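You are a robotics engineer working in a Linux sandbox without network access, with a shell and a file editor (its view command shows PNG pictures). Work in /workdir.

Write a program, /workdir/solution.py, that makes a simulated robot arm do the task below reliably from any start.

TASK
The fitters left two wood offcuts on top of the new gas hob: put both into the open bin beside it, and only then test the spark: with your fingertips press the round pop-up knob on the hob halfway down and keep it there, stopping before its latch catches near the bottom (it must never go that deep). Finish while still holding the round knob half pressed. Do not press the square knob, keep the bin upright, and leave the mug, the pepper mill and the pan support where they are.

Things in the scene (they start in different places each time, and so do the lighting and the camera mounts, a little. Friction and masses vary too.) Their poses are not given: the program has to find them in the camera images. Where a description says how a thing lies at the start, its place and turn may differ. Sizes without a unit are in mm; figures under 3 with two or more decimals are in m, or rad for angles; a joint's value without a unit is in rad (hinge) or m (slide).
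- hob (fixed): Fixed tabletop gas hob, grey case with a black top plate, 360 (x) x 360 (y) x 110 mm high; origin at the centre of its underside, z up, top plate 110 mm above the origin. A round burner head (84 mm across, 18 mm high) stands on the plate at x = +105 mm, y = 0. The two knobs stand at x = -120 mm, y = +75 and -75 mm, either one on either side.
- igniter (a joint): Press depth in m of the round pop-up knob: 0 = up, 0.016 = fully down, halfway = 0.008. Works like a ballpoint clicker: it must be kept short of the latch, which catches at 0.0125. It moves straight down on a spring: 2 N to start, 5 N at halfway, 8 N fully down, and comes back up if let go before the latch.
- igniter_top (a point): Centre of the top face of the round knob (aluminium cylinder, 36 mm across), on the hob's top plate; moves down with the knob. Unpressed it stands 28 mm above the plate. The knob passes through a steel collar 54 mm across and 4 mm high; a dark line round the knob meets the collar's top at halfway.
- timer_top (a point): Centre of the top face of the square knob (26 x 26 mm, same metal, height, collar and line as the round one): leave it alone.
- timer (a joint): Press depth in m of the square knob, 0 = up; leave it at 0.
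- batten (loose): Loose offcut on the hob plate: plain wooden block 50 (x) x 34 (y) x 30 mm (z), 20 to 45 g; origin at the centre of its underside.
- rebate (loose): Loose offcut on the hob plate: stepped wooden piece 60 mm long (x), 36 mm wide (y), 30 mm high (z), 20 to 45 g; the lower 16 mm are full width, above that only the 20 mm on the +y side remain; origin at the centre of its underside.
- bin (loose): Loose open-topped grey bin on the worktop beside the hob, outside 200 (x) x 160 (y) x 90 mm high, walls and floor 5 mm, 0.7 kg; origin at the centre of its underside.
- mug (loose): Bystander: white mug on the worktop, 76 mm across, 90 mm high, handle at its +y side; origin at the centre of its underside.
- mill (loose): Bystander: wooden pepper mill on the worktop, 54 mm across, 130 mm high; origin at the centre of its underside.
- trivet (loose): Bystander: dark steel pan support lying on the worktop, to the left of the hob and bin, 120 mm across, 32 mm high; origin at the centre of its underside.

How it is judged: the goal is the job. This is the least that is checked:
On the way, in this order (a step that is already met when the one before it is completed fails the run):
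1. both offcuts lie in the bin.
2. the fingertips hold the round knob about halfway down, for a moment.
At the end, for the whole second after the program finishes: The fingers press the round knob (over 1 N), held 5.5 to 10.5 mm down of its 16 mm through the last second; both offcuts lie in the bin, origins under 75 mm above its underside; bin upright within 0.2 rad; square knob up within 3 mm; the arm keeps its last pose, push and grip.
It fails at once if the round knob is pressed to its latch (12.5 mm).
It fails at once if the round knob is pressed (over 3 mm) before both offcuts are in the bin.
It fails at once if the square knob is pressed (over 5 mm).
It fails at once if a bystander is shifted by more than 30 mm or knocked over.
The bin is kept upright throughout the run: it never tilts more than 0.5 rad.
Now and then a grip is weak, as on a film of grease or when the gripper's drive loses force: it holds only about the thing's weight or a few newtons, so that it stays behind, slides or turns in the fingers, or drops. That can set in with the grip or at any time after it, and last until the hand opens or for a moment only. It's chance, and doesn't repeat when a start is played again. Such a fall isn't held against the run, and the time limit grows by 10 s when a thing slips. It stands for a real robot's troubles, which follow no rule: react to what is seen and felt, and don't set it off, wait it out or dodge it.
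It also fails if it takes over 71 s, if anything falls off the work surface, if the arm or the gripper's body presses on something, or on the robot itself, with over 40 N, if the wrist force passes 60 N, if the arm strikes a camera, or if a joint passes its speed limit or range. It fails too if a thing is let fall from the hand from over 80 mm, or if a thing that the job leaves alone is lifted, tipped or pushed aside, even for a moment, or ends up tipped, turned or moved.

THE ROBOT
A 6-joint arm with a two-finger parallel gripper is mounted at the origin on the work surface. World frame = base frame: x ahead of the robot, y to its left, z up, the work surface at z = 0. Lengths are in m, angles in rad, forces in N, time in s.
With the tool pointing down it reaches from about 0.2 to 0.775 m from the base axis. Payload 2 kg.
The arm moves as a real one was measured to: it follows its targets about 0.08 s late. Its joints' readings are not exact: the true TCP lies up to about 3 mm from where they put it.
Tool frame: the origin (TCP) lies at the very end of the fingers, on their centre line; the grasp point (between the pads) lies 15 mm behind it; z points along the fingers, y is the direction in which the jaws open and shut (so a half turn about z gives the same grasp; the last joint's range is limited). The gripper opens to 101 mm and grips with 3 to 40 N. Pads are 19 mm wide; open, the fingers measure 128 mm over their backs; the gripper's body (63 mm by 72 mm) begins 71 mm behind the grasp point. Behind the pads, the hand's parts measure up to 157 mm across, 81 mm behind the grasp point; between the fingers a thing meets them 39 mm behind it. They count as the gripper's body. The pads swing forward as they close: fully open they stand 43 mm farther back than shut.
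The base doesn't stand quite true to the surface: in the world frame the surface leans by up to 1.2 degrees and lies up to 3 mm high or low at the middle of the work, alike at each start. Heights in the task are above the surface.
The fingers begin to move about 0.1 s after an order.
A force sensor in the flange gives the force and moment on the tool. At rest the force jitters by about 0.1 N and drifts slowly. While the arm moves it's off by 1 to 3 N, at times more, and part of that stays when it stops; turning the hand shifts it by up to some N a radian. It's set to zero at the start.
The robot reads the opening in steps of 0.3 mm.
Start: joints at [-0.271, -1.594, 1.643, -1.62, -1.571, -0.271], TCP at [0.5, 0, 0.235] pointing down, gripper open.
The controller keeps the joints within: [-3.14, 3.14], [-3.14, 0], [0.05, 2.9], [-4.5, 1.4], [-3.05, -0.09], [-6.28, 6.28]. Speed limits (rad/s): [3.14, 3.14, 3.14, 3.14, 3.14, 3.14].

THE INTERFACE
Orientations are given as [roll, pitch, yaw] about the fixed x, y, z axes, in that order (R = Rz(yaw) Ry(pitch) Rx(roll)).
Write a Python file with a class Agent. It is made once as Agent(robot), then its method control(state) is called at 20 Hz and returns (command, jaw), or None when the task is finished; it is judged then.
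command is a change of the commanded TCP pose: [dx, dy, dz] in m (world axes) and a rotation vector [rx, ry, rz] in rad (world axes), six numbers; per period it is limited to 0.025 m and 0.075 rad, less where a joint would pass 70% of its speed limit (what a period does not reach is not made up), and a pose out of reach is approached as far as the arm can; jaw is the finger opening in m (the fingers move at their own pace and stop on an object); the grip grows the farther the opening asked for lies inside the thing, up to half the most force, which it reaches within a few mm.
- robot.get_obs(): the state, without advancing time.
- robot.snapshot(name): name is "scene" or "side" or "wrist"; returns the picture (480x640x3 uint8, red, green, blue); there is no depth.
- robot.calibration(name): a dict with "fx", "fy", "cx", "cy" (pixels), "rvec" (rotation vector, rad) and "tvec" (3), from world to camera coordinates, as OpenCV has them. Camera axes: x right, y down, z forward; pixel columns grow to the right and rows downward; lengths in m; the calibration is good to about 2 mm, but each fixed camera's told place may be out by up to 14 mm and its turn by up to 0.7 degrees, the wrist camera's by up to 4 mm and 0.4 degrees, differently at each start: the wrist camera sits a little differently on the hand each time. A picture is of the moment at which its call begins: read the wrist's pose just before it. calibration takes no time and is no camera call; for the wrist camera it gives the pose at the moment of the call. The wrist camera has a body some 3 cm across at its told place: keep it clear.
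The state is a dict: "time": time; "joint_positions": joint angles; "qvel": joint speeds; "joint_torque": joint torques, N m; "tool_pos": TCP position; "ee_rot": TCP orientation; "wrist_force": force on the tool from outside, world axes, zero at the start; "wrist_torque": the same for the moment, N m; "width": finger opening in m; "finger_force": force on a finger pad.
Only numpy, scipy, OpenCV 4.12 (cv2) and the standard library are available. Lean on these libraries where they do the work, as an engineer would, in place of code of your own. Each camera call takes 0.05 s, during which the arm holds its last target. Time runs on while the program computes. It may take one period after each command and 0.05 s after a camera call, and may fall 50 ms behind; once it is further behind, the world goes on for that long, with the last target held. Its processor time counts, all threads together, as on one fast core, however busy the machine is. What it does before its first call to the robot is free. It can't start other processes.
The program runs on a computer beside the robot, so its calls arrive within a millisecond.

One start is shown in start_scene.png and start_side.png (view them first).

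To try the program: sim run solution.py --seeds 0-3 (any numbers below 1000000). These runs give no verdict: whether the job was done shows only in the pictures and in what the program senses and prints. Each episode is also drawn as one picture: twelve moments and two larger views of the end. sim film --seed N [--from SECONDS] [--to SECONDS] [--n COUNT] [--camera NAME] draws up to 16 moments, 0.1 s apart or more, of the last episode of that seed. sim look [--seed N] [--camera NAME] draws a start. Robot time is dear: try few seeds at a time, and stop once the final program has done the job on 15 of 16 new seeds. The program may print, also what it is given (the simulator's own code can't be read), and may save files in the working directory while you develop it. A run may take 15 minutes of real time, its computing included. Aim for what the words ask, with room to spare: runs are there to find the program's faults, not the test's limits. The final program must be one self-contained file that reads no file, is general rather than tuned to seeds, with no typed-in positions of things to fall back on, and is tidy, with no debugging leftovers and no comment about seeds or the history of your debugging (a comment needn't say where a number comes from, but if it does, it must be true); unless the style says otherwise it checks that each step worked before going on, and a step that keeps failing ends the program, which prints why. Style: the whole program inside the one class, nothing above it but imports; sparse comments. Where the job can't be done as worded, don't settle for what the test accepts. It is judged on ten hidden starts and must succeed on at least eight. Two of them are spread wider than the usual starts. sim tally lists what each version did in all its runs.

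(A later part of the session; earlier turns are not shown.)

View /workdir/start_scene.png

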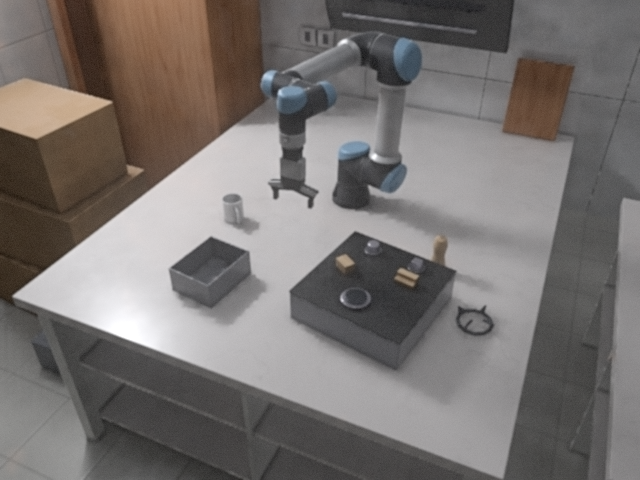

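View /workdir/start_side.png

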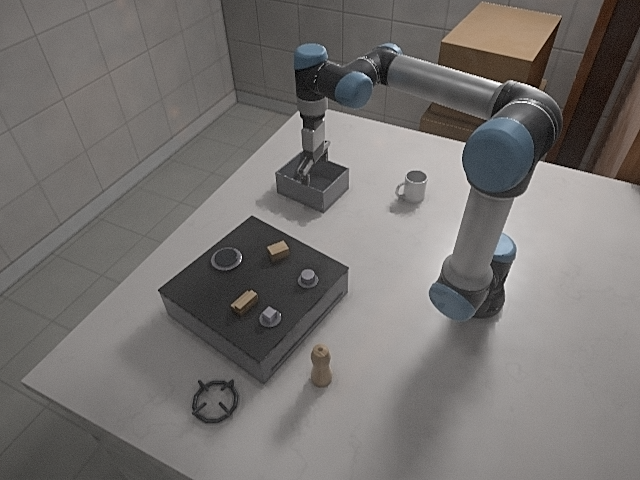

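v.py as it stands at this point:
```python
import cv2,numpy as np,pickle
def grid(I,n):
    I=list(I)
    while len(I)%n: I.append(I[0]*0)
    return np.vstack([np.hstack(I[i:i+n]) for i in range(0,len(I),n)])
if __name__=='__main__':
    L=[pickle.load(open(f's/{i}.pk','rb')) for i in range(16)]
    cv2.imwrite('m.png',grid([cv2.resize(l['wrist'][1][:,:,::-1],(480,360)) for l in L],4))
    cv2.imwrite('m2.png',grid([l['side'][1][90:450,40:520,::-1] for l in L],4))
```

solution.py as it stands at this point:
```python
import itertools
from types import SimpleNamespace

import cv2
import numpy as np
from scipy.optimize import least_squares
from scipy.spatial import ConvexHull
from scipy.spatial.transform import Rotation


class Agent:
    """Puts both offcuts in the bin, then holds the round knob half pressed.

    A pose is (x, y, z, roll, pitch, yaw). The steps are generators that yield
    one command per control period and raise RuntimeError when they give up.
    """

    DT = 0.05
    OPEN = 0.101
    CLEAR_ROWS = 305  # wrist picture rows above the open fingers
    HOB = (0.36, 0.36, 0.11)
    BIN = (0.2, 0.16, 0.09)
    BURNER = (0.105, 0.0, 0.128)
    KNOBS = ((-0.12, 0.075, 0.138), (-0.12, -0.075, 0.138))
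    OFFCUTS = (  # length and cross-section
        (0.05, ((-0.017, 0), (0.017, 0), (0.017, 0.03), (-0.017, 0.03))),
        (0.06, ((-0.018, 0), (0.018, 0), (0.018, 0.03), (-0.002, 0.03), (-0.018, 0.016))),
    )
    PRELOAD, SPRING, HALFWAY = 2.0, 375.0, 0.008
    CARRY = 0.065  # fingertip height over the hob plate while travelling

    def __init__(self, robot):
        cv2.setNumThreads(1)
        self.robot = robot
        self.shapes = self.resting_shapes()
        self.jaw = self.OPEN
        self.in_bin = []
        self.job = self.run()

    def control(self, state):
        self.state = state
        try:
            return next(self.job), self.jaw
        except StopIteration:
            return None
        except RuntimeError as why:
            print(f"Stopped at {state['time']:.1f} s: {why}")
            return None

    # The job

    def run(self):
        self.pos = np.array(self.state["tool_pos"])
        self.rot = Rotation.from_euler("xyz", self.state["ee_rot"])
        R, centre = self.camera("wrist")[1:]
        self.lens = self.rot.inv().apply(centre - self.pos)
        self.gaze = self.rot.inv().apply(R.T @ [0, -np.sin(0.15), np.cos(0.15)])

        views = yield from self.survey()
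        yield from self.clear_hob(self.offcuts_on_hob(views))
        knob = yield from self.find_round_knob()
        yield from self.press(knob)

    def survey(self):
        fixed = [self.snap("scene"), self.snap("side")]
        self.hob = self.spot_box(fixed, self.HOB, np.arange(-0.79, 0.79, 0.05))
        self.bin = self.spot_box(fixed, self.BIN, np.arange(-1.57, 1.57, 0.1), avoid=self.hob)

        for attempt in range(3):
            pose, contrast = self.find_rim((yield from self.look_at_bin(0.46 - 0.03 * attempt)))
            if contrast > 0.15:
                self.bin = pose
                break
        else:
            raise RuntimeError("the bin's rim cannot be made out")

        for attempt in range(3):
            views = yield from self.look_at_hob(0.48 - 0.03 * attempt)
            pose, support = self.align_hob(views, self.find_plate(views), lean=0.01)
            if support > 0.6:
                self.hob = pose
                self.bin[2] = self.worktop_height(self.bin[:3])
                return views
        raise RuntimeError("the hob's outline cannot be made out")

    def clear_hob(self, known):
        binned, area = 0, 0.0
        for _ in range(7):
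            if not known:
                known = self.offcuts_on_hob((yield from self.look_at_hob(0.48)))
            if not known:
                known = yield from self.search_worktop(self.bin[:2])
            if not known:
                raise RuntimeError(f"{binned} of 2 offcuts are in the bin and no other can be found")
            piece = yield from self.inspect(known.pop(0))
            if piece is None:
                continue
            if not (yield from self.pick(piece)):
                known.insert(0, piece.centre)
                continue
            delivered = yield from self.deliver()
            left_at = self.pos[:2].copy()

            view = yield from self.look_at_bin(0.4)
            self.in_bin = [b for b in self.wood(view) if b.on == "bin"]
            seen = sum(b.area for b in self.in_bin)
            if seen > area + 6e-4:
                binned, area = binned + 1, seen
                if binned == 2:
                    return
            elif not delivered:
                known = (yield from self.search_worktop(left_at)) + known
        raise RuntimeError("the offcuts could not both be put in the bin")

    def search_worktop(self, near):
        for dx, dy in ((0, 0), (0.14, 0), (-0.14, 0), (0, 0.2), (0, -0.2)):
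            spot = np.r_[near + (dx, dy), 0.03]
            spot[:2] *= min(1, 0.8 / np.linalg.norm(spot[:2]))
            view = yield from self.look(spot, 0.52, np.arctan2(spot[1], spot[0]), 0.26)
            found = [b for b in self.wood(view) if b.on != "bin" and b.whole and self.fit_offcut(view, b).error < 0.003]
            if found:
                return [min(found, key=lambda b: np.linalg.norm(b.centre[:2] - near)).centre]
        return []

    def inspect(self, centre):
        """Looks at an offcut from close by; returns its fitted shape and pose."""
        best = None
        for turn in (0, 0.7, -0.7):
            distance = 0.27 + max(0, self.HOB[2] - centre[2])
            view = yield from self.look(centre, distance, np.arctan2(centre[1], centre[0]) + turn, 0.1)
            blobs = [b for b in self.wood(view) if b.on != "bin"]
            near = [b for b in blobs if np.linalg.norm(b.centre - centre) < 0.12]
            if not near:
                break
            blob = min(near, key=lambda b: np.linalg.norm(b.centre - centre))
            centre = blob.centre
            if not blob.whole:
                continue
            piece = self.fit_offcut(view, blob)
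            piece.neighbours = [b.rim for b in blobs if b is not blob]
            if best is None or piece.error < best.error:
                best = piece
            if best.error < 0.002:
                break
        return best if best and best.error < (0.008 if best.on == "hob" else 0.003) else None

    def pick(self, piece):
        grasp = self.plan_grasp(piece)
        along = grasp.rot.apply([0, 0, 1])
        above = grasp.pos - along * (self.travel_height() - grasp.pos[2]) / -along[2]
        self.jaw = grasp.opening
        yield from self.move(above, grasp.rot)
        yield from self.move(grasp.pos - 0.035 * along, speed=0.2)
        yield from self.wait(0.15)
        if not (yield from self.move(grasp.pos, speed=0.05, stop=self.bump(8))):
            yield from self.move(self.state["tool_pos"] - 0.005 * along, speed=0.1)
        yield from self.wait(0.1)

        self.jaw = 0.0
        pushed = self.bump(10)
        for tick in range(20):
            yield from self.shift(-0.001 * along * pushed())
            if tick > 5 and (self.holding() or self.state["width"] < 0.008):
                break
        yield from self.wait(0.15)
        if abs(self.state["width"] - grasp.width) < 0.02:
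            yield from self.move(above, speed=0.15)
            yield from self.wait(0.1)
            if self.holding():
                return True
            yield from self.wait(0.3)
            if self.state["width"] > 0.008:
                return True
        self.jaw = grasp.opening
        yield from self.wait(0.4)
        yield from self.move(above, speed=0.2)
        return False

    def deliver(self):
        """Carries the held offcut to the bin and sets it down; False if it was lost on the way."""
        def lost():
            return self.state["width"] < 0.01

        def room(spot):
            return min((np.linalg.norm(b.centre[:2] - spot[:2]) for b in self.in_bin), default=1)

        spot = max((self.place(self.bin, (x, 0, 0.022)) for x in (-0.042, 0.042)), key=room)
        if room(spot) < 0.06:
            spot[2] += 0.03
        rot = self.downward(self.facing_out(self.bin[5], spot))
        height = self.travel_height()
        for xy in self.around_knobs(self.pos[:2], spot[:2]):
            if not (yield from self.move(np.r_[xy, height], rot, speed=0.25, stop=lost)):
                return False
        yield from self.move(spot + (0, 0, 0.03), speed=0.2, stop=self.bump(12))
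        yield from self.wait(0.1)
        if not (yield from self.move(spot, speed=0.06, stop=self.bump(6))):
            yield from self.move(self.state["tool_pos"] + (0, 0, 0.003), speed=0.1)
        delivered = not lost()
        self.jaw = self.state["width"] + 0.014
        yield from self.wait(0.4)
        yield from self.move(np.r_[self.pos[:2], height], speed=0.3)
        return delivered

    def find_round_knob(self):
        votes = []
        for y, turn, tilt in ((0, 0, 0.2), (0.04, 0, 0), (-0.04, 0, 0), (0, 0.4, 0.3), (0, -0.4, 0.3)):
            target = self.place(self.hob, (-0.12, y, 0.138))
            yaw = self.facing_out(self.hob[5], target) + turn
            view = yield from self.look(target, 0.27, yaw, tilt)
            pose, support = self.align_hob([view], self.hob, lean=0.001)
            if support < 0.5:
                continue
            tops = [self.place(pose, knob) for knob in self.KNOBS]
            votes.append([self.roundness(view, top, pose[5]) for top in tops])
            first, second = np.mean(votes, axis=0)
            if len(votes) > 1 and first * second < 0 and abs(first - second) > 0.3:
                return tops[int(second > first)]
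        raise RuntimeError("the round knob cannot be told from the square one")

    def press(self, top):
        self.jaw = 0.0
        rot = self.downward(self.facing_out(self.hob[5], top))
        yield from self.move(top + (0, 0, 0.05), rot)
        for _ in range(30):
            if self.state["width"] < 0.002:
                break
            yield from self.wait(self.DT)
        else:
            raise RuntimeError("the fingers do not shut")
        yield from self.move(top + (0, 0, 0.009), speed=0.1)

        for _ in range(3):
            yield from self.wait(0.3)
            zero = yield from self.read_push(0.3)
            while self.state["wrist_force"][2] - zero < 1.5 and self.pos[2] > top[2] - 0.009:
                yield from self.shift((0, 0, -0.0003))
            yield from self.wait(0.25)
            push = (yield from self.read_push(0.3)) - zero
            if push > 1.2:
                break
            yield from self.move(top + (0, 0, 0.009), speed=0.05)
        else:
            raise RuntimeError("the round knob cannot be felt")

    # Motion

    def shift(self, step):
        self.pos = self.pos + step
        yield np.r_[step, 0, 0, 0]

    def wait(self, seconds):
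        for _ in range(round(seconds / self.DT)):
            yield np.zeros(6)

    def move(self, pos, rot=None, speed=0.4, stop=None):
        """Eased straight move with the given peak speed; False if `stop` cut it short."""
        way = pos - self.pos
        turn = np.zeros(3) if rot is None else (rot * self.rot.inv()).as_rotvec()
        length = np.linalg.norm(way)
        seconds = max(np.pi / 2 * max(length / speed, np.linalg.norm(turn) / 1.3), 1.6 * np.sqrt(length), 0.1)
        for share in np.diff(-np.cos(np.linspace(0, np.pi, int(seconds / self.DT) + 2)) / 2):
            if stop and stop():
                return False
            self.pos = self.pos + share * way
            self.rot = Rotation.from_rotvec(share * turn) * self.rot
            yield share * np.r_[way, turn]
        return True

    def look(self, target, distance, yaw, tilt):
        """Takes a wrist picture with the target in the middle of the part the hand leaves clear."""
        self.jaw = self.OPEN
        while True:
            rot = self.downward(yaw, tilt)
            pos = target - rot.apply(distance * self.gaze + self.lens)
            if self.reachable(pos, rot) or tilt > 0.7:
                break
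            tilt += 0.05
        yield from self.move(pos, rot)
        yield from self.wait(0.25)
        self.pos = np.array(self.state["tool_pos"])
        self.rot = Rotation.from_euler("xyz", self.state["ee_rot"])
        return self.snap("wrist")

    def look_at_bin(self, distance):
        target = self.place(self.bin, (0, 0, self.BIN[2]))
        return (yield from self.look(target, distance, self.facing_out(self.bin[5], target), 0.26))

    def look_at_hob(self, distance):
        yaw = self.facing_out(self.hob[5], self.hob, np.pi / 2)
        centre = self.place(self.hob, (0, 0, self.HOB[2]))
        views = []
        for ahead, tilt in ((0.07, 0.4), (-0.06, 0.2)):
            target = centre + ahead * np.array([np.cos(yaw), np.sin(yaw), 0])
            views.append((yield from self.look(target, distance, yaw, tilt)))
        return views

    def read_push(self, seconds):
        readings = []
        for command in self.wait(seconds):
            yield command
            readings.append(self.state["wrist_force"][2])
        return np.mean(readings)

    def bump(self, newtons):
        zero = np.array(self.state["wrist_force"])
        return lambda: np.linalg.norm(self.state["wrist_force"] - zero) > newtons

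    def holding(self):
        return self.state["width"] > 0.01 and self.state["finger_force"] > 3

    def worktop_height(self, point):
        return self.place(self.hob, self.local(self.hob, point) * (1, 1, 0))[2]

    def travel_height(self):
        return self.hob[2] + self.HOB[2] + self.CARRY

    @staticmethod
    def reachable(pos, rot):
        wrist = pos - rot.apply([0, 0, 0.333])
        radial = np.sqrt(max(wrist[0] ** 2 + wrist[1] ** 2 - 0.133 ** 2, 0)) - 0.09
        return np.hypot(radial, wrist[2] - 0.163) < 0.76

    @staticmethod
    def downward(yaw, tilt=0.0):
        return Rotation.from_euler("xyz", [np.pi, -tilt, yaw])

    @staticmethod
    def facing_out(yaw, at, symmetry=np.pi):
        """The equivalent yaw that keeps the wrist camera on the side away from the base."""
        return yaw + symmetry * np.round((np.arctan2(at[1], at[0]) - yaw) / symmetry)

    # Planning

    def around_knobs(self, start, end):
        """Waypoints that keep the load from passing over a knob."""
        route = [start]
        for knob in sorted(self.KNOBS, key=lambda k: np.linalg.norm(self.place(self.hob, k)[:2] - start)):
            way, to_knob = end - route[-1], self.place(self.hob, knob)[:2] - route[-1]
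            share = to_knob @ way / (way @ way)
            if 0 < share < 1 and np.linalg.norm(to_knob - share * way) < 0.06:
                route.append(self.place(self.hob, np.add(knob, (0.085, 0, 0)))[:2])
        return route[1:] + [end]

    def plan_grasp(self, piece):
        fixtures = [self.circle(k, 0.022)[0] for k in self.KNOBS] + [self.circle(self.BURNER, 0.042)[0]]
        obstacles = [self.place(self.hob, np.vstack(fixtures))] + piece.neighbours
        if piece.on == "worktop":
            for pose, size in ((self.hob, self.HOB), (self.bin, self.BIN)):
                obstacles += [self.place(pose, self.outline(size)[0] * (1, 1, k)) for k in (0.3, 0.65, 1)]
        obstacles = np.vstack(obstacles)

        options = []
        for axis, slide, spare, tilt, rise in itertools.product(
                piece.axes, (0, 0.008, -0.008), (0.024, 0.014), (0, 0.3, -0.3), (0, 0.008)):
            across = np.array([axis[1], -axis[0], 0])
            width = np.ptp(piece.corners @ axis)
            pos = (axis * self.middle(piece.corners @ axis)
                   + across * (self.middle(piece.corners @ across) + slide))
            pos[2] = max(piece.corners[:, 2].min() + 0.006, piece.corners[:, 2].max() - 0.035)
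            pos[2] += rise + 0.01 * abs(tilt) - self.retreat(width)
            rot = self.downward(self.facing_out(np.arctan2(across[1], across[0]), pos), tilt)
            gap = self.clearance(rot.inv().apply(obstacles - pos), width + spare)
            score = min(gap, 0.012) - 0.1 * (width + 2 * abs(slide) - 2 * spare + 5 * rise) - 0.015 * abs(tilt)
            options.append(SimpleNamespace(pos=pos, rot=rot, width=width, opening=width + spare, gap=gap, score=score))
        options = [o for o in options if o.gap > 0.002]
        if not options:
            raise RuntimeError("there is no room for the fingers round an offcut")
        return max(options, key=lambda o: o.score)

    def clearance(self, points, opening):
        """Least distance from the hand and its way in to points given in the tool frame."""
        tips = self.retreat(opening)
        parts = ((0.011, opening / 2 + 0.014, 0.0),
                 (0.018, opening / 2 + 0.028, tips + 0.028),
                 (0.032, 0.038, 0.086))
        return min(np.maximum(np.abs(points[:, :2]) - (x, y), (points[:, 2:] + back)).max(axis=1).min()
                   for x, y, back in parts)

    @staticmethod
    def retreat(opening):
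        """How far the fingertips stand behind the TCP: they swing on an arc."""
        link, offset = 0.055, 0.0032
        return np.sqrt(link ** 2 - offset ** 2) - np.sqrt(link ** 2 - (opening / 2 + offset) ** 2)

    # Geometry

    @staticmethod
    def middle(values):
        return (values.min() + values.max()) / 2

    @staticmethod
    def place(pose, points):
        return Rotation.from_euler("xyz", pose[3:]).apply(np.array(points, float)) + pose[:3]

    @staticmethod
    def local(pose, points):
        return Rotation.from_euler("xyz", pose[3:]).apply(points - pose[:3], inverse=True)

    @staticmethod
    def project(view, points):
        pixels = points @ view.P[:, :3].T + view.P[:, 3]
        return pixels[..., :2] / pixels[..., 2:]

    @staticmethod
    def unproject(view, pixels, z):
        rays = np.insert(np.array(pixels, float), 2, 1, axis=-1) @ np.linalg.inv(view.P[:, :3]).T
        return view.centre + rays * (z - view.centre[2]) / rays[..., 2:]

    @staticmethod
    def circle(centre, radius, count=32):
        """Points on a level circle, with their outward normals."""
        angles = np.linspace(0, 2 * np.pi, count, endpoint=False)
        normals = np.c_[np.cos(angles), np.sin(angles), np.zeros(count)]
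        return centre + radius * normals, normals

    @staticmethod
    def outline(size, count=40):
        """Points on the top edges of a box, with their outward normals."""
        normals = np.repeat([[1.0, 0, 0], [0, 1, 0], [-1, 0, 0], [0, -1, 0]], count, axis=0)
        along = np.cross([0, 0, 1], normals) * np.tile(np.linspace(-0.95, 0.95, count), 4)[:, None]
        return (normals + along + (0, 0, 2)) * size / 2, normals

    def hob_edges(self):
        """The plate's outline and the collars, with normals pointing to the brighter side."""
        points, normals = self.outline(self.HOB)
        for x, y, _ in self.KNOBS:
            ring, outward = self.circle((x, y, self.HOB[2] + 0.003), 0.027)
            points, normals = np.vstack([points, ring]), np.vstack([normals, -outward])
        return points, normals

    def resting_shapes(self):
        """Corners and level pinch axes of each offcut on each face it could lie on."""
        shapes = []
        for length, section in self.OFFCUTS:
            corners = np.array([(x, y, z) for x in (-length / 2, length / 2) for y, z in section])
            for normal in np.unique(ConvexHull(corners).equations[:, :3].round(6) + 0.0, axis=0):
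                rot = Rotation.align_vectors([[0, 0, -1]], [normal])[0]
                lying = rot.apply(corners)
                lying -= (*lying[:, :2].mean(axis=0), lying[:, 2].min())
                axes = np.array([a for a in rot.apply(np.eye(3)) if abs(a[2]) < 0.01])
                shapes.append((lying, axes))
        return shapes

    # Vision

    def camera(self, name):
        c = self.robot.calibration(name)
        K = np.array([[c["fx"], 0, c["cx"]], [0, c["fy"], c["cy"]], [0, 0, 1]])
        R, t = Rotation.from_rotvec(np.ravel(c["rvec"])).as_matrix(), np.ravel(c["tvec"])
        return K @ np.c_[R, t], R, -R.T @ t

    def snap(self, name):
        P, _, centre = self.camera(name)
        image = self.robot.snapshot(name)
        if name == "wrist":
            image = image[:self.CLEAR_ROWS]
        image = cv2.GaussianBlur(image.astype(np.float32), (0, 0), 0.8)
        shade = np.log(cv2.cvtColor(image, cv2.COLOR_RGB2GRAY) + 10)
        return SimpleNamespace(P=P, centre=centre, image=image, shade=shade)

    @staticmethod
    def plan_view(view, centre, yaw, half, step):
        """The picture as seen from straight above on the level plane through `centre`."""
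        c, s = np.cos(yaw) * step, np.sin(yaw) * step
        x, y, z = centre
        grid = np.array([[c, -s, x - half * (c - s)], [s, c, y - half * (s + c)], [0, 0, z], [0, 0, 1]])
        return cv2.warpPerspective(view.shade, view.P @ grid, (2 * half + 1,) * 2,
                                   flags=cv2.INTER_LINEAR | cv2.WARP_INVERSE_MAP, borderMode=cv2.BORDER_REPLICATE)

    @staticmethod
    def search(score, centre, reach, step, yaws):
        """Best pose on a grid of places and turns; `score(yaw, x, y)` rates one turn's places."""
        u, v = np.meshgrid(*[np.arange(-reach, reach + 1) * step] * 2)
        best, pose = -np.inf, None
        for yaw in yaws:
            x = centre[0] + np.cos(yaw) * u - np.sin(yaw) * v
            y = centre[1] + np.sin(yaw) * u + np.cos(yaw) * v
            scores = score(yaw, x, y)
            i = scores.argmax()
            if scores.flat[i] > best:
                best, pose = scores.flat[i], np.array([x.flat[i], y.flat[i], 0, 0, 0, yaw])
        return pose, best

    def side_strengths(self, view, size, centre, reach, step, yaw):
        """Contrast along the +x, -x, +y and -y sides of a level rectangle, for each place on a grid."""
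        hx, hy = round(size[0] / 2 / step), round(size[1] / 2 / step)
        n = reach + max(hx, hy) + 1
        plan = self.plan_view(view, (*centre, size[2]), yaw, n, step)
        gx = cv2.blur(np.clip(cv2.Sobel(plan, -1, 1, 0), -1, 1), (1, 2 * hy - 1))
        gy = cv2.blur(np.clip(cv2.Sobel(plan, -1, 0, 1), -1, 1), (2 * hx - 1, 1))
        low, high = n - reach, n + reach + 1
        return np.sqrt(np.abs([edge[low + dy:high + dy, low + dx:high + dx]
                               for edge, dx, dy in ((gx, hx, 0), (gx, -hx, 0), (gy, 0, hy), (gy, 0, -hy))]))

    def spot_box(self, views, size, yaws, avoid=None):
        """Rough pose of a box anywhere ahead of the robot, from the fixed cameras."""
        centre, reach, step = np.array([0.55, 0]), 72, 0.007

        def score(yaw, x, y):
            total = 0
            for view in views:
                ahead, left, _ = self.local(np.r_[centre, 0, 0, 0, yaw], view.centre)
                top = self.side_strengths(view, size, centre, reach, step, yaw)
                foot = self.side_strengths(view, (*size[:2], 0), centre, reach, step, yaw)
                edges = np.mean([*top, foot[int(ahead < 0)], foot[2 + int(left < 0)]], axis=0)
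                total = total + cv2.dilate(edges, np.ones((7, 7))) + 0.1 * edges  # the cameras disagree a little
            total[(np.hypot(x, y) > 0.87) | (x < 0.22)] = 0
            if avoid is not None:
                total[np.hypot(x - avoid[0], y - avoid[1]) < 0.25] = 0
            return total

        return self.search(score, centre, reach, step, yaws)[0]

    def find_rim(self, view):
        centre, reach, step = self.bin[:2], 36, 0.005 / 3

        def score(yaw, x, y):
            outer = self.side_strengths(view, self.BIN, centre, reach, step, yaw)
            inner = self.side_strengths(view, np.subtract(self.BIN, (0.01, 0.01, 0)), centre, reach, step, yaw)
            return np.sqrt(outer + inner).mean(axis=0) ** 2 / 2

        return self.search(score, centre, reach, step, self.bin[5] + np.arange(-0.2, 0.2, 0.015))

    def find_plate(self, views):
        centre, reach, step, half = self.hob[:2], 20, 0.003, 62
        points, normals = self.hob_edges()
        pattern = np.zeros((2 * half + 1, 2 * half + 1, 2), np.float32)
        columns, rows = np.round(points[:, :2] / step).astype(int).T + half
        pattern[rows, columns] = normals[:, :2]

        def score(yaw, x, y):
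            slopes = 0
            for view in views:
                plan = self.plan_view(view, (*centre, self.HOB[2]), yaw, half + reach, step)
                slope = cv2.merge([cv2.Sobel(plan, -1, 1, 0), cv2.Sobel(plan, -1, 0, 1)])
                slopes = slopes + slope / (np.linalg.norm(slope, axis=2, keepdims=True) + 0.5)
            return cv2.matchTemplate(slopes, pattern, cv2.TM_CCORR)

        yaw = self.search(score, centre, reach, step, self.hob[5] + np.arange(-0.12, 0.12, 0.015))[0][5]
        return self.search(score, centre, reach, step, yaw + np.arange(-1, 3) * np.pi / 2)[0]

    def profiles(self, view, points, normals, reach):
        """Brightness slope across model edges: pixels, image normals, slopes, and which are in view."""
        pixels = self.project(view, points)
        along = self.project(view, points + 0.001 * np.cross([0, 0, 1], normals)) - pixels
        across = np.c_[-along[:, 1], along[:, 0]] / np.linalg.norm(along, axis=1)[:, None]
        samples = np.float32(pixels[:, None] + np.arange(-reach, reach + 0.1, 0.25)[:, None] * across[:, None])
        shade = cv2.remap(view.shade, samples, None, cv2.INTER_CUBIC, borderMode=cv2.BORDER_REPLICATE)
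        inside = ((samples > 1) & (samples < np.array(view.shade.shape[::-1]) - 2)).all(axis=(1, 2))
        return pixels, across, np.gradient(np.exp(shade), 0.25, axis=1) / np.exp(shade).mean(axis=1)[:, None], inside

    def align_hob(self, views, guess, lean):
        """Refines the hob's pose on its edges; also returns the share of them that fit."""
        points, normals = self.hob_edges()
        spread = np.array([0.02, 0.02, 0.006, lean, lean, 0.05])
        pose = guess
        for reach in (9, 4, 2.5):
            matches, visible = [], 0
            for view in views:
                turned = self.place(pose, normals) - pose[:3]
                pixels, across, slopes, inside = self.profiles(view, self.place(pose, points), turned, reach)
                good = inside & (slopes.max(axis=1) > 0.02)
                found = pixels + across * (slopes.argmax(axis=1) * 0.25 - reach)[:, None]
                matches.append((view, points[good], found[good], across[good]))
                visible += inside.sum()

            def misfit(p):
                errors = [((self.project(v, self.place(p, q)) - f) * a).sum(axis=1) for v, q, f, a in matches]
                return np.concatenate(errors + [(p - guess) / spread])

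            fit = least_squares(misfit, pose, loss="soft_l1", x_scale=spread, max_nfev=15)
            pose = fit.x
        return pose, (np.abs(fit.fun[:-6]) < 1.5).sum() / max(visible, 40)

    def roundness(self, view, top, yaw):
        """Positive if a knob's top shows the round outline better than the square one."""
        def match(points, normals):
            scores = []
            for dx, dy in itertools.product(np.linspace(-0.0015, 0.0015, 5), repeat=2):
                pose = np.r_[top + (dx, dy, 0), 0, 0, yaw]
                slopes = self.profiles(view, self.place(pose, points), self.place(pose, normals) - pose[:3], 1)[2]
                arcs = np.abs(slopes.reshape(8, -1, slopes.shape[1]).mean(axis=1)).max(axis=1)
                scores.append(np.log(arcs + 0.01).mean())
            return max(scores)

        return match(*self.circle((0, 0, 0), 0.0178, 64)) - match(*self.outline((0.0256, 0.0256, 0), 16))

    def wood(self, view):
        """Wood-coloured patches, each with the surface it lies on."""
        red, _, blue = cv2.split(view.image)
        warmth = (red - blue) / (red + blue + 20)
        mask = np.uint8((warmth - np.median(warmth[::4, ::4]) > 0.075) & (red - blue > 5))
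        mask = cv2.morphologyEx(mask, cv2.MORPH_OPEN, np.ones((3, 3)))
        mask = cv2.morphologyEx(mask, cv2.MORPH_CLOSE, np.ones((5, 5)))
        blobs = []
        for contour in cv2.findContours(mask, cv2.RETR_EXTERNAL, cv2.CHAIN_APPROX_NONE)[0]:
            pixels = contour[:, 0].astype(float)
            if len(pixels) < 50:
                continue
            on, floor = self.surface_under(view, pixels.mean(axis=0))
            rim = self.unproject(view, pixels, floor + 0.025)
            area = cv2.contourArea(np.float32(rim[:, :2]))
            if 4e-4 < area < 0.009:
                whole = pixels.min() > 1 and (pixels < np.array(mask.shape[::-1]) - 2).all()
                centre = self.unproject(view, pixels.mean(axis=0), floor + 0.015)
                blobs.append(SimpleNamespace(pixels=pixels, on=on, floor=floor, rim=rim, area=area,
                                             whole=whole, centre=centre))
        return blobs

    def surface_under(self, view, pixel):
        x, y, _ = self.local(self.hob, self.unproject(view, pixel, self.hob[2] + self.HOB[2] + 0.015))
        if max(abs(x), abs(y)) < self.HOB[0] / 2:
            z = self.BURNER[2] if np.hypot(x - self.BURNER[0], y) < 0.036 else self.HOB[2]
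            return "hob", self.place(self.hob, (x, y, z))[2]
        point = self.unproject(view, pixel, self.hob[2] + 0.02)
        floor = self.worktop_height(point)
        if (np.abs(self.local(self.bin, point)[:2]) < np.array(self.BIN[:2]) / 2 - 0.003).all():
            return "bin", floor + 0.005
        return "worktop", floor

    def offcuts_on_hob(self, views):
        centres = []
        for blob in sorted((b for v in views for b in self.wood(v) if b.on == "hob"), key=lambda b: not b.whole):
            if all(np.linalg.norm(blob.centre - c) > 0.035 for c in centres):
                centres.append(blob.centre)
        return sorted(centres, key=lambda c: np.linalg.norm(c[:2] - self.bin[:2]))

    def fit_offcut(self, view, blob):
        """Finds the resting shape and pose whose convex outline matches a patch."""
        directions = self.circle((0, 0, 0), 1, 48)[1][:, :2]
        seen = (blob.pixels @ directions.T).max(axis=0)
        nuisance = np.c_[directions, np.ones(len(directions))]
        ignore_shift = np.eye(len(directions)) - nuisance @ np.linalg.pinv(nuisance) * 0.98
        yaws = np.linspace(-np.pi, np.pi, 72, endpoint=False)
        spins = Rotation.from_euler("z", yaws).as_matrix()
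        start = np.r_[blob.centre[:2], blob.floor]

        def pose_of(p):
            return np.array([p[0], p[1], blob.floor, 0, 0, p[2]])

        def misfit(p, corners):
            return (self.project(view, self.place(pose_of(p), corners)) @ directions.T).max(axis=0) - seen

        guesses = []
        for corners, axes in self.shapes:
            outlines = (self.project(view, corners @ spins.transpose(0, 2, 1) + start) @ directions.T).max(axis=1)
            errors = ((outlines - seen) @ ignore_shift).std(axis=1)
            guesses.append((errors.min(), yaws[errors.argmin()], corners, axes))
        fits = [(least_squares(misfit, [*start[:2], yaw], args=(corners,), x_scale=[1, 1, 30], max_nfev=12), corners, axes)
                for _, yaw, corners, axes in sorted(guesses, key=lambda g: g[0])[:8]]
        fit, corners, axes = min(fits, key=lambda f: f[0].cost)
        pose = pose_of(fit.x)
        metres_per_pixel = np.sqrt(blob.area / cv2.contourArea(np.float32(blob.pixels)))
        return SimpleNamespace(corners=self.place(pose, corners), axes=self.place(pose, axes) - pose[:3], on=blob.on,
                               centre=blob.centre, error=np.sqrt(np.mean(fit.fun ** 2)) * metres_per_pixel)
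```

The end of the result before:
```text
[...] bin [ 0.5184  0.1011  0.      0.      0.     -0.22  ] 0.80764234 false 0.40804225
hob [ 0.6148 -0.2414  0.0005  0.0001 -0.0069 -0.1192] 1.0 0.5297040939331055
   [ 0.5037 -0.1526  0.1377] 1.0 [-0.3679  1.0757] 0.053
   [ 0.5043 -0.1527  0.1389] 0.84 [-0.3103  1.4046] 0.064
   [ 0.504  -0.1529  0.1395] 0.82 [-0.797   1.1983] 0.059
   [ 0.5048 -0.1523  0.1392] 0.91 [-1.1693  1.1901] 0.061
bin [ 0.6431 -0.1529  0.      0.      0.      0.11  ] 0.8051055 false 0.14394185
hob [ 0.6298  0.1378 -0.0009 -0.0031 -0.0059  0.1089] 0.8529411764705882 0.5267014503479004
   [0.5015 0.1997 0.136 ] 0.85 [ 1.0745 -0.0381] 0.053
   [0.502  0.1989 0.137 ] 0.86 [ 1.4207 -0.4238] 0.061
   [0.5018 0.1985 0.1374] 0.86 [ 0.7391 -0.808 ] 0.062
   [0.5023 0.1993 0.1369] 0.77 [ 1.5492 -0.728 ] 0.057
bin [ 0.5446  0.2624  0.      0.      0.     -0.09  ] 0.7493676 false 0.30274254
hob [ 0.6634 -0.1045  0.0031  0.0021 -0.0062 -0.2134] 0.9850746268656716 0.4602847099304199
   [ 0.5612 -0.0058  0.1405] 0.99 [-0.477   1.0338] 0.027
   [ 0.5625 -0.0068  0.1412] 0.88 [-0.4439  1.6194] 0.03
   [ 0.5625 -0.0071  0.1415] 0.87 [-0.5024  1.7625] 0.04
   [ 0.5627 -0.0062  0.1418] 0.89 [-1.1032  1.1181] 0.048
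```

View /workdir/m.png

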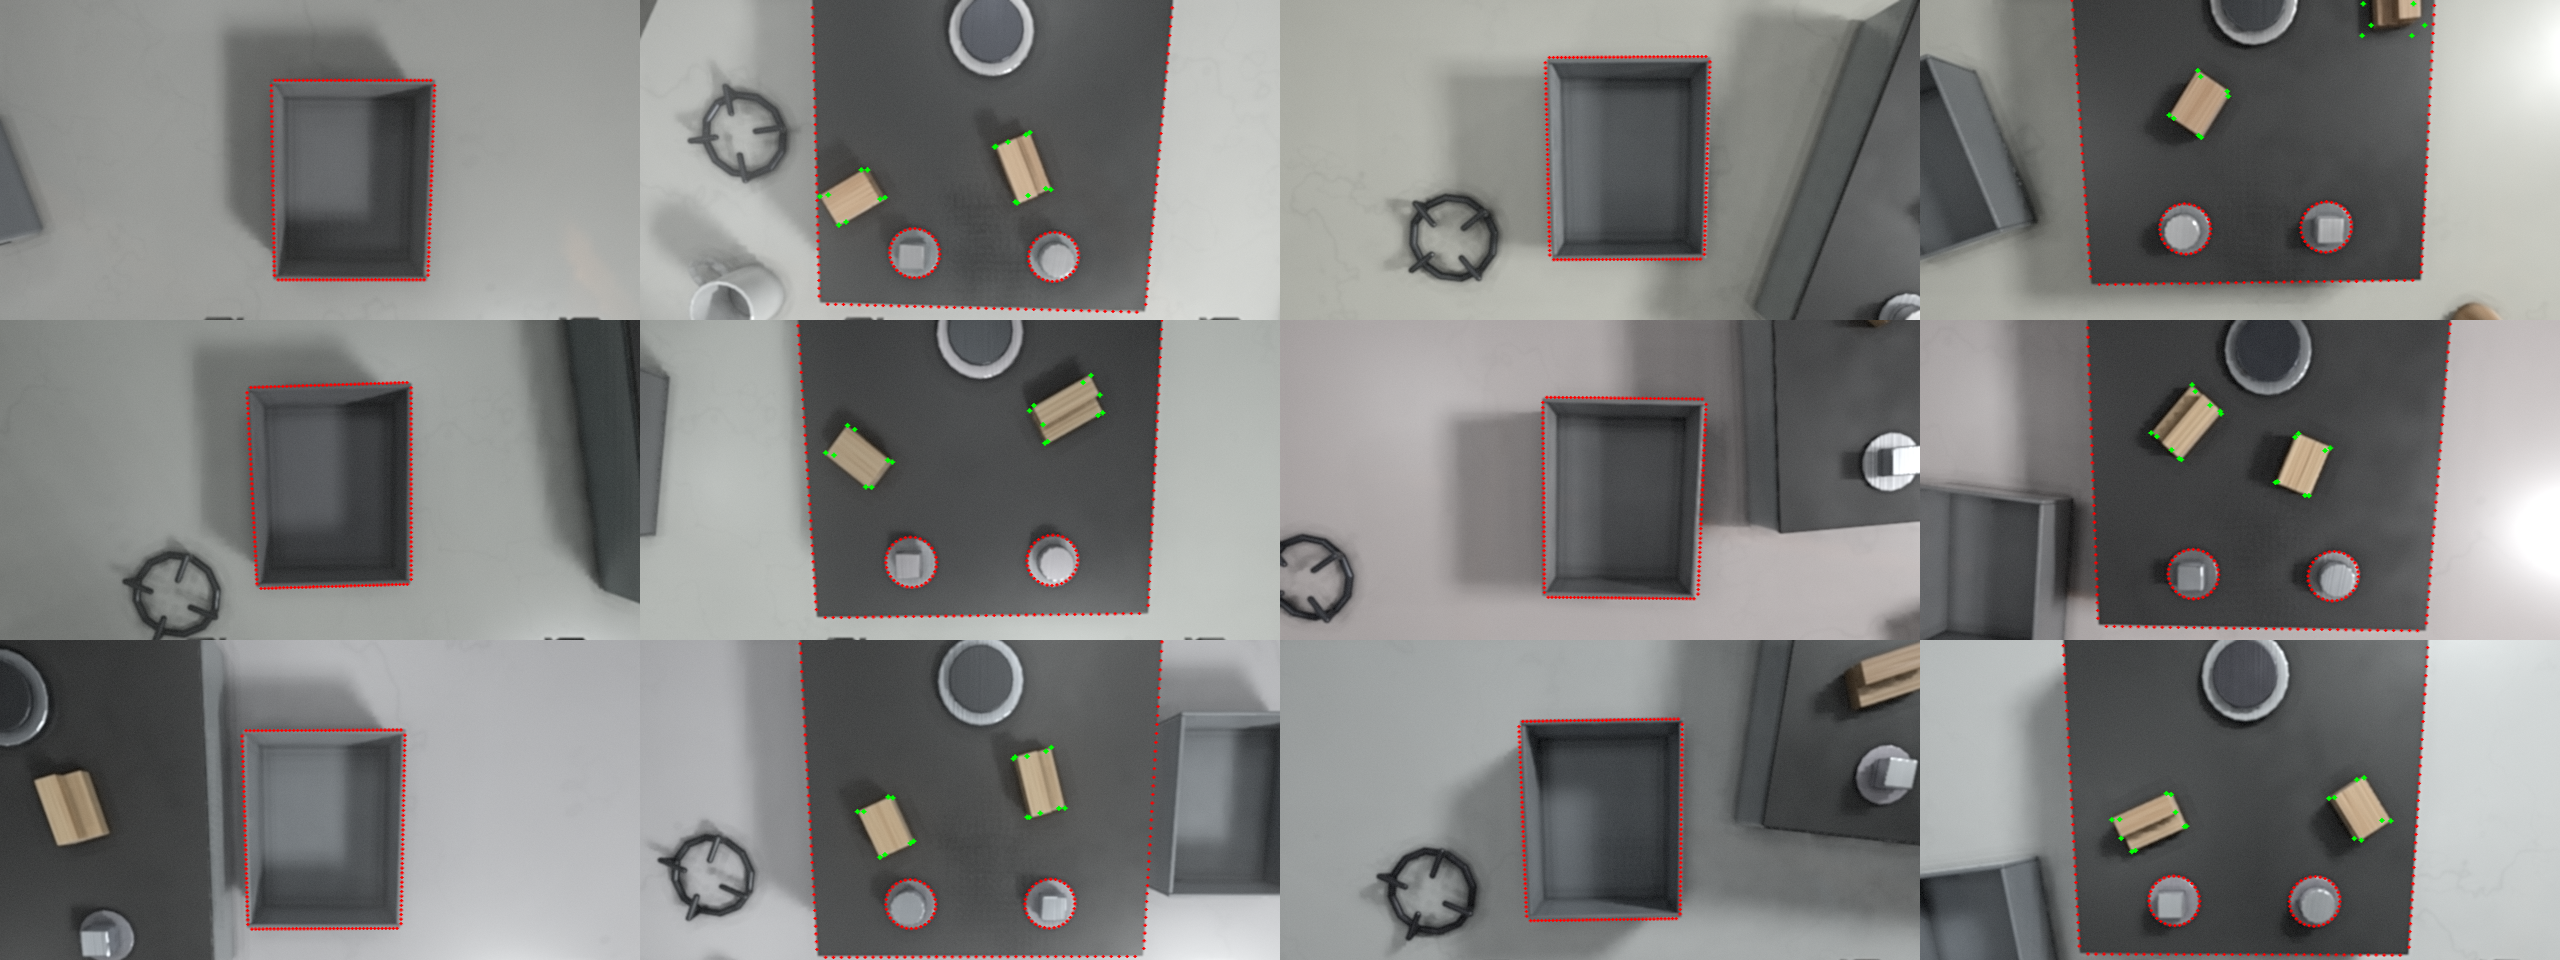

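```bash
cd /workdir; python3 - <<'E'
s=open('solution.py').read()
s=s.replace('contrast > 0.15','contrast > 0.5').replace('first * second < 0 and abs(first - second) > 0.3','max(first, second) > 0.3 and abs(first - second) > 0.7')
s=s.replace('''            raise RuntimeError("the round knob cannot be felt")
''','''            raise RuntimeError("the round knob cannot be felt")
        depth = np.clip((push - self.PRELOAD) / self.SPRING, 0, 0.003)
        yield from self.move(self.pos - (0, 0, self.HALFWAY - depth), speed=0.01)
        yield from self.wait(1.0)
''')
open('solution.py','w').write(s)
E
cat > dev.py <<'E'
import sys,pickle,numpy as np
sys.path.insert(0,'/workdir')
import solution
np.set_printoptions(precision=4,suppress=True,linewidth=200)
class Agent(solution.Agent):
    def __init__(s,robot):
        super().__init__(robot); s.T=[]; s.L=[]; s.E=[]
    def say(s,*a): print(f"{s.state['time']:.1f}",*a); s.E.append((s.state['time'],a[0]))
    def control(s,st):
        try: r=super().control(st)
        except Exception:
            s.dump(); raise
        s.T.append(np.r_[st['time'],st['tool_pos'],s.pos,st['wrist_force'],st['width'],st['finger_force'],s.jaw])
        if r is None: s.dump()
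        return r
    def dump(s):
        k=f'{s.L[0][2]["tvec"][0]*1e6:.0f}'; print('log',k)
        pickle.dump(dict(T=np.array(s.T),L=s.L,E=s.E,hob=s.hob,bin=s.bin,top=getattr(s,'top',None)),open(f'/workdir/r/{k}.pk','wb'))
    def snap(s,n):
        rb=s.robot; me=s
        class W:
            def calibration(_,n): _.c=rb.calibration(n); return _.c
            def snapshot(_,n):
                im=rb.snapshot(n); me.L.append((n,me.state,_.c,im)); return im
        s.robot=W(); v=super().snap(n); s.robot=rb; return v
    def find_rim(s,v):
        r=super().find_rim(v); s.say('rim',r[0][[0,1,5]],round(r[1],2)); return r
    def align_hob(s,v,g,lean):
        r=super().align_hob(v,g,lean)
        if lean>.002 or r[1]<.7: s.say('hob',r[0],round(r[1],2))
        return r
    def plan_grasp(s,p):
        g=super().plan_grasp(p); s.say('grasp',p.on,len(p.corners),f'h{np.ptp(p.corners[:,2])*1e3:.0f} err{p.error*1e3:.1f} w{g.width*1e3:.0f} open{g.opening*1e3:.0f} gap{g.gap*1e3:.0f}',g.pos,g.rot.as_euler('xyz')[1:].round(2)); return g
    def pick(s,p):
        r=yield from super().pick(p); s.say('picked',r,round(s.state['width'],4),round(s.state['finger_force'],1)); return r
    def deliver(s):
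        r=yield from super().deliver(); s.say('delivered',r); return r
    def move(s,*a,**k):
        r=yield from super().move(*a,**k)
        if not r: s.say('STOPPED',s.pos,s.state['wrist_force'],s.state['width'])
        return r
    def search_worktop(s,n):
        r=yield from super().search_worktop(n); s.say('SEARCH',n,r); return r
    def inspect(s,c):
        r=yield from super().inspect(c)
        if r is None: s.say('INSPECT none',c)
        return r
    def look_at_bin(s,d):
        v=yield from super().look_at_bin(d)
        if d==.4: s.say('bin has',[(b.on,round(b.area*1e6)) for b in s.wood(v) if b.on!='hob'])
        return v
    def roundness(s,*a):
        r=super().roundness(*a); s.rr=getattr(s,'rr',[])+[round(float(r),2)]; return r
    def press(s,top):
        s.top=top; s.say('press',top,s.rr); yield from super().press(top); s.say('end, mm under seen top',round((top[2]-s.state['tool_pos'][2])*1e3,1),s.rp)
    def read_push(s,t):
        r=yield from super().read_push(t); s.rp=getattr(s,'rp',[])+[(round(float(s.top[2]-s.pos[2])*1e3,1),round(float(r),2))]; return r
E
mkdir -p r; python3 -c "import matplotlib; print('mpl')"; sim run dev.py --seeds 0-1
```

```text
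seed 0: ran (39.38 s, 0.12 s of it while the program computed)
  peaks (forces smoothed over 0.04 s; joint_speed as a share of its limit): {'wrist_N': 5.43, 'joint_speed': 0.42}
  printed:
    1.7 rim [0.5865 0.2822 0.11  ] 0.85
    4.3 hob [ 0.5629 -0.1074  0.      0.002  -0.0077 -0.1944] 0.98
    5.4 grasp hob 8 h30 err0.9 w34 open58 gap52 [ 0.577  -0.0563  0.1124] [ 0.  -0.8]
    9.3 picked True 0.0335 20.0
    14.6 delivered True
    15.4 bin has [('bin', 1951)]
    17.9 grasp hob 10 h30 err0.9 w36 open60 gap36 [ 0.6425 -0.2624  0.1124] [ 0.  -0.1]
    21.3 picked True 0.0355 19.8
    27.9 delivered True
    28.8 bin has [('bin', 1955), ('bin', 2253)]
    31.3 press [ 0.4592 -0.0122  0.139 ] [1.14, -0.73, 1.19, -0.96]
    38.1 end, mm under seen top 9.1 [(-9.0, 0.73), (1.5, 2.6)]
    log 72844
seed 1: ran (37.66 s, 0.26 s of it while the program computed)
  peaks (forces smoothed over 0.04 s; joint_speed as a share of its limit): {'wrist_N': 5.16, 'joint_speed': 0.42}
  printed:
    1.3 rim [ 0.5849 -0.104  -0.045 ] 0.92
    3.8 hob [ 0.5157  0.2685 -0.0038 -0.008  -0.0067  0.2777] 0.97
    5.0 grasp hob 8 h30 err1.3 w34 open58 gap46 [0.5044 0.1401 0.1091] [ 0.   -0.05]
    8.5 picked True 0.0335 19.9
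    13.1 delivered True
    13.9 bin has [('bin', 1922)]
    16.0 grasp hob 10 h30 err0.9 w36 open60 gap13 [0.463  0.3286 0.1072] [ 0.   -0.76]
    20.7 picked True 0.0355 19.1
    26.7 delivered True
    27.6 bin has [('bin', 1928), ('bin', 2360)]
    30.0 press [0.4202 0.1639 0.1355] [-0.6, 1.36, -0.69, 1.73]
    36.4 end, mm under seen top 6.6 [(-9.0, 0.35), (-0.9, 2.42)]
    log 104339
seed 0 drawn, picture: /workdir/pics/film_25_0.png
seed 1 drawn, picture: /workdir/pics/film_25_1.png
2 run
Traceback (most recent call last):
  File "<string>", line 1, in <module>
    import matplotlib; print('mpl')
    ^^^^^^^^^^^^^^^^^
ModuleNotFoundError: No module named 'matplotlib'
```

View /workdir/pics/film_25_0.png

```bash
cd /workdir; cat > pl.py <<'E'
import pickle,sys,numpy as np,cv2
from v import grid
def panel(k,t0=None,t1=None):
    D=pickle.load(open(f'r/{k}.pk','rb'));T=D['T']
    t0=t0 or T[-1,0]-7;t1=t1 or T[-1,0]
    T=T[(T[:,0]>=t0)&(T[:,0]<=t1)]
    im=np.full((400,900,3),255,np.uint8);X=(T[:,0]-t0)/(t1-t0)*900
    for f in range(-2,9): cv2.line(im,(0,320-f*35),(900,320-f*35),(220,)*3);cv2.putText(im,str(f),(0,320-f*35),0,.4,(0,0,0))
    for y,c in((T[:,9],(0,0,255)),(T[:,7],(0,200,200)),(T[:,8],(0,200,0)),((D['top'][2]-T[:,3])*500,(255,0,0))):
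        cv2.polylines(im,[np.int32(np.c_[X,np.clip(320-y*35,-9,999)])],False,c,1,cv2.LINE_AA)
    cv2.putText(im,k,(400,20),0,.6,(0,0,0));return im
if __name__=='__main__': cv2.imwrite('m.png',grid([panel(k) for k in sys.argv[1:]],2))
E
python3 pl.py 72844 104339; python3 -c "
import pickle,numpy as np
np.set_printoptions(precision=4,suppress=True,linewidth=200)
T=pickle.load(open('r/72844.pk','rb'))['T']
print(T[(T[:,0]>6.6)&(T[:,0]<9.4)][:,[0,3,6,7,8,9,10,11,12]])"
```

View /workdir/m.png

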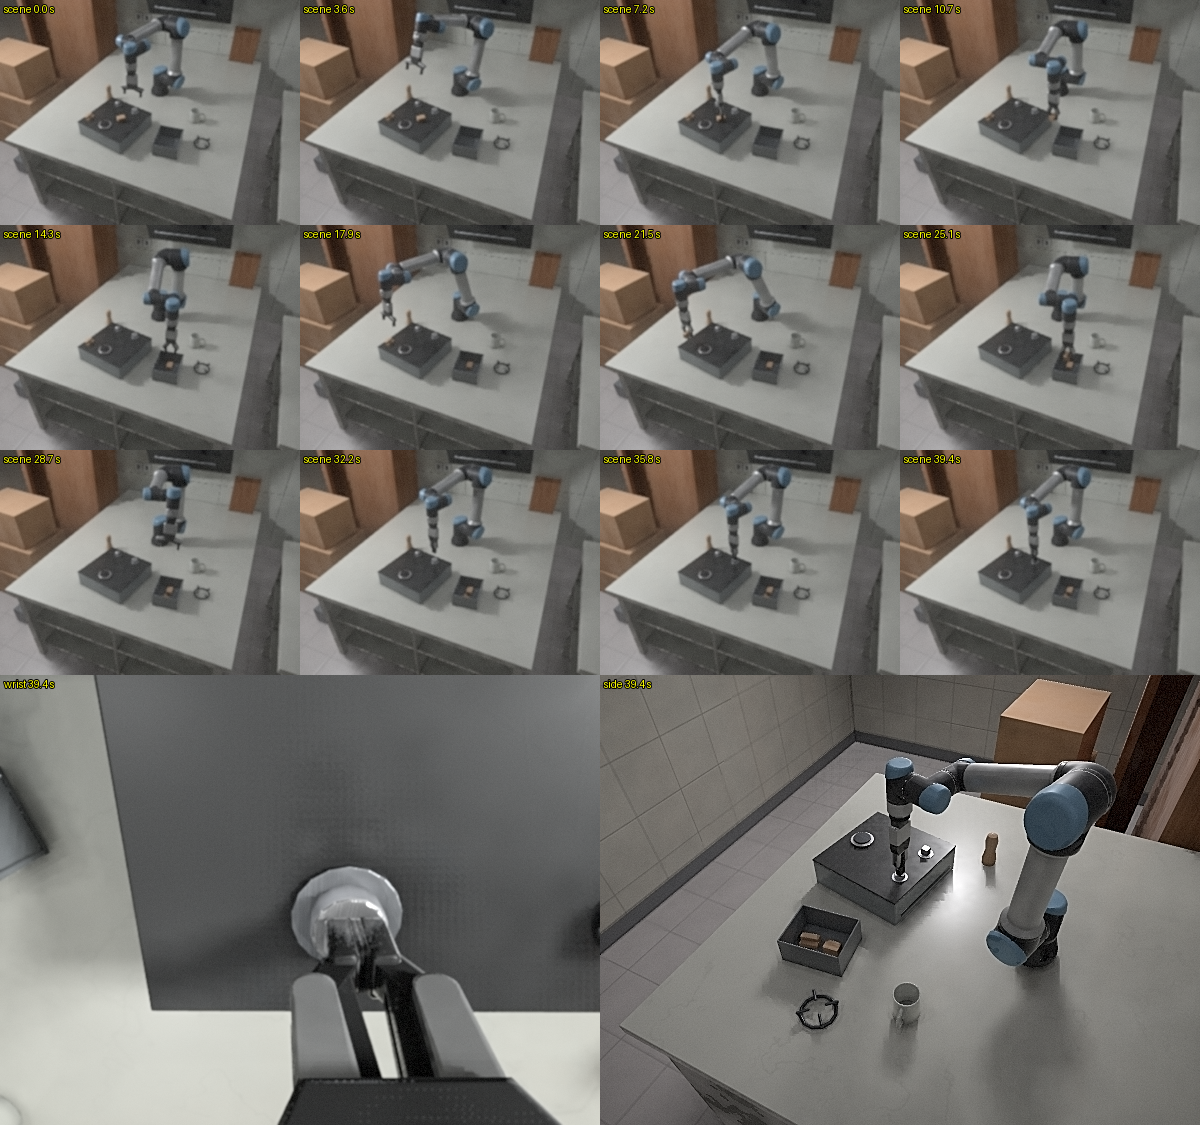

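```text
[[ 6.625   0.1581  0.1474  3.216  -2.3872  0.0584  0.0579  0.      0.058 ]
 [ 6.675   0.1523  0.1474  3.6804 -2.3399 -0.7058  0.0579  0.      0.058 ]
 [ 6.725   0.1488  0.1474  4.2532 -2.4271 -0.7791  0.0579  0.      0.058 ]
 [ 6.775   0.1476  0.1474  3.3707 -2.5419 -0.3229  0.0579  0.      0.058 ]
 [ 6.825   0.1474  0.1473  3.5659 -2.2862  0.0742  0.0579  0.      0.058 ]
 [ 6.875   0.1474  0.1467  3.2734 -2.3807  0.1184  0.0579  0.      0.058 ]
 [ 6.925   0.1473  0.1459  3.2123 -1.9437  0.2115  0.0579  0.      0.058 ]
 [ 6.975   0.147   0.1447  3.3129 -2.144   0.4786  0.0579  0.      0.058 ]
 [ 7.025   0.1463  0.1432  3.5997 -2.6282 -0.081   0.0579  0.      0.058 ]
 [ 7.075   0.1453  0.1414  3.5635 -2.2681  0.5663  0.0579  0.      0.058 ]
 [ 7.125   0.1439  0.1394  3.344  -2.1422  0.9765  0.0579  0.      0.058 ]
 [ 7.175   0.1423  0.1372  3.5386 -1.8925  0.525   0.0579  0.      0.058 ]
 [ 7.225   0.1404  0.1349  3.9024 -2.1608  0.2016  0.0579  0.      0.058 ]
 [ 7.275   0.1384  0.1324  4.0395 -2.4957 -0.0903  0.0579  0.      0.058 ]
 [ 7.325   0.1361  0.1299  4.1557 -2.4956  0.2493  0.0579  0.      0.058 ]
 [ 7.375   0.1337  0.1274  4.2642 -2.3255  0.3241  0.0579  0.      0.058 ]
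 [ 7.425   0.1313  0.125   3.363  -2.1955 -0.0555  0.0579  0.      0.058 ]
 [ 7.475   0.1288  0.1227  4.0286 -2.1817  0.0815  0.0579  0.      0.058 ]
 [ 7.525   0.1263  0.1205  4.1512 -1.9864  0.2857  0.0579  0.      0.058 ]
 [ 7.575   0.1239  0.1185  4.0821 -2.0046 -0.2878  0.0579  0.      0.058 ]
 [ 7.625   0.1217  0.1167  3.715  -2.1109 -0.6194  0.0579  0.      0.058 ]
 [ 7.675   0.1196  0.1152  3.3815 -2.1718  0.0575  0.0579  0.      0.058 ]
 [ 7.725   0.1177  0.114   3.4925 -2.0877 -0.4131  0.0579  0.      0.058 ]
 [ 7.775   0.1161  0.1131  3.9068 -1.8945  0.0056  0.0579  0.      0.058 ]
 [ 7.825   0.1147  0.1126  3.8375 -2.3115 -0.0521  0.0579  0.      0.058 ]
 [ 7.875   0.1137  0.1124  4.0841 -2.0387  0.2691  0.0579  0.      0.058 ]
 [ 7.925   0.113   0.1124  3.9756 -2.108   0.2623  0.0579  0.      0.058 ]
 [ 7.975   0.1126  0.1124  3.6275 -2.602   0.0286  0.0579  0.      0.058 ]
 [ 8.025   0.1125  0.1124  3.8895 -2.625   0.2706  0.0579  0.      0.    ]
 [ 8.075   0.1125  0.1124  4.1162 -2.1964  0.2757  0.0579  0.      0.    ]
 [ 8.125   0.1125  0.1124  3.84   -2.3412  0.301   0.0579  0.      0.    ]
 [ 8.175   0.1125  0.1124  4.1194 -2.3126  0.1401  0.0528  0.      0.    ]
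 [ 8.225   0.1125  0.1124  4.045  -2.5735  0.2535  0.0466  0.      0.    ]
 [ 8.275   0.1125  0.1124  4.1133 -2.2949  0.0133  0.0403  0.      0.    ]
 [ 8.325   0.1125  0.1124  4.1399 -2.1042  1.3168  0.0341  0.827   0.    ]
 [ 8.375   0.1126  0.1124  4.1197 -2.4854  1.2166  0.0335 20.2814  0.    ]
 [ 8.425   0.1126  0.1124  4.0062 -2.5066  1.7109  0.0335 20.2763  0.    ]
 [ 8.475   0.1126  0.1124  3.9377 -2.5087  1.955   0.0335 20.2764  0.    ]
 [ 8.525   0.1126  0.1132  3.6977 -2.4742  1.8177  0.0335 20.2766  0.    ]
 [ 8.575   0.1127  0.1155  3.8811 -2.7718 -0.1977  0.0335 20.0613  0.    ]
 [ 8.625   0.1131  0.1193  3.7917 -3.1625 -1.1993  0.0335 20.0373  0.    ]
 [ 8.675   0.1146  0.1242  3.868  -2.8255 -1.6283  0.0335 20.0358  0.    ]
 [ 8.725   0.1175  0.1302  4.4371 -2.3933 -1.0787  0.0335 20.0355  0.    ]
 [ 8.775   0.1218  0.1368  5.1424 -2.5705 -1.5626  0.0335 20.0353  0.    ]
 [ 8.825   0.1272  0.1437  3.6929 -2.0849 -2.488   0.0335 20.0342  0.    ]
 [ 8.875   0.1335  0.1507  3.4383 -2.4278 -2.2694  0.0335 20.0335  0.    ]
 [ 8.925   0.1402  0.1573  3.2626 -2.6307 -0.3413  0.0335 20.033   0.    ]
 [ 8.975   0.1472  0.1633  3.9521 -3.5518 -0.0425  0.0335 20.0321  0.    ]
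 [ 9.025   0.1539  0.1682  3.541  -2.9136 -0.1724  0.0335 20.0315  0.    ]
 [ 9.075   0.1602  0.1719  3.6403 -3.0392 -0.1435  0.0335 20.0311  0.    ]
 [ 9.125   0.1656  0.1743  3.9365 -2.3559  0.3573  0.0335 20.0304  0.    ]
 [ 9.175   0.1699  0.175   3.7872 -2.4554  0.0929  0.0335 20.0301  0.    ]
 [ 9.225   0.173   0.175   3.2139 -2.7424 -0.415   0.0335 20.03    0.    ]
 [ 9.275   0.1746  0.175   3.7224 -2.1809  0.3527  0.0335 20.0303  0.    ]
 [ 9.325   0.1751  0.175   3.8926 -2.227  -0.4791  0.0335 20.0318  0.    ]
 [ 9.375   0.1751  0.175   4.1642 -2.387  -0.6735  0.0335 20.0326  0.    ]]
```

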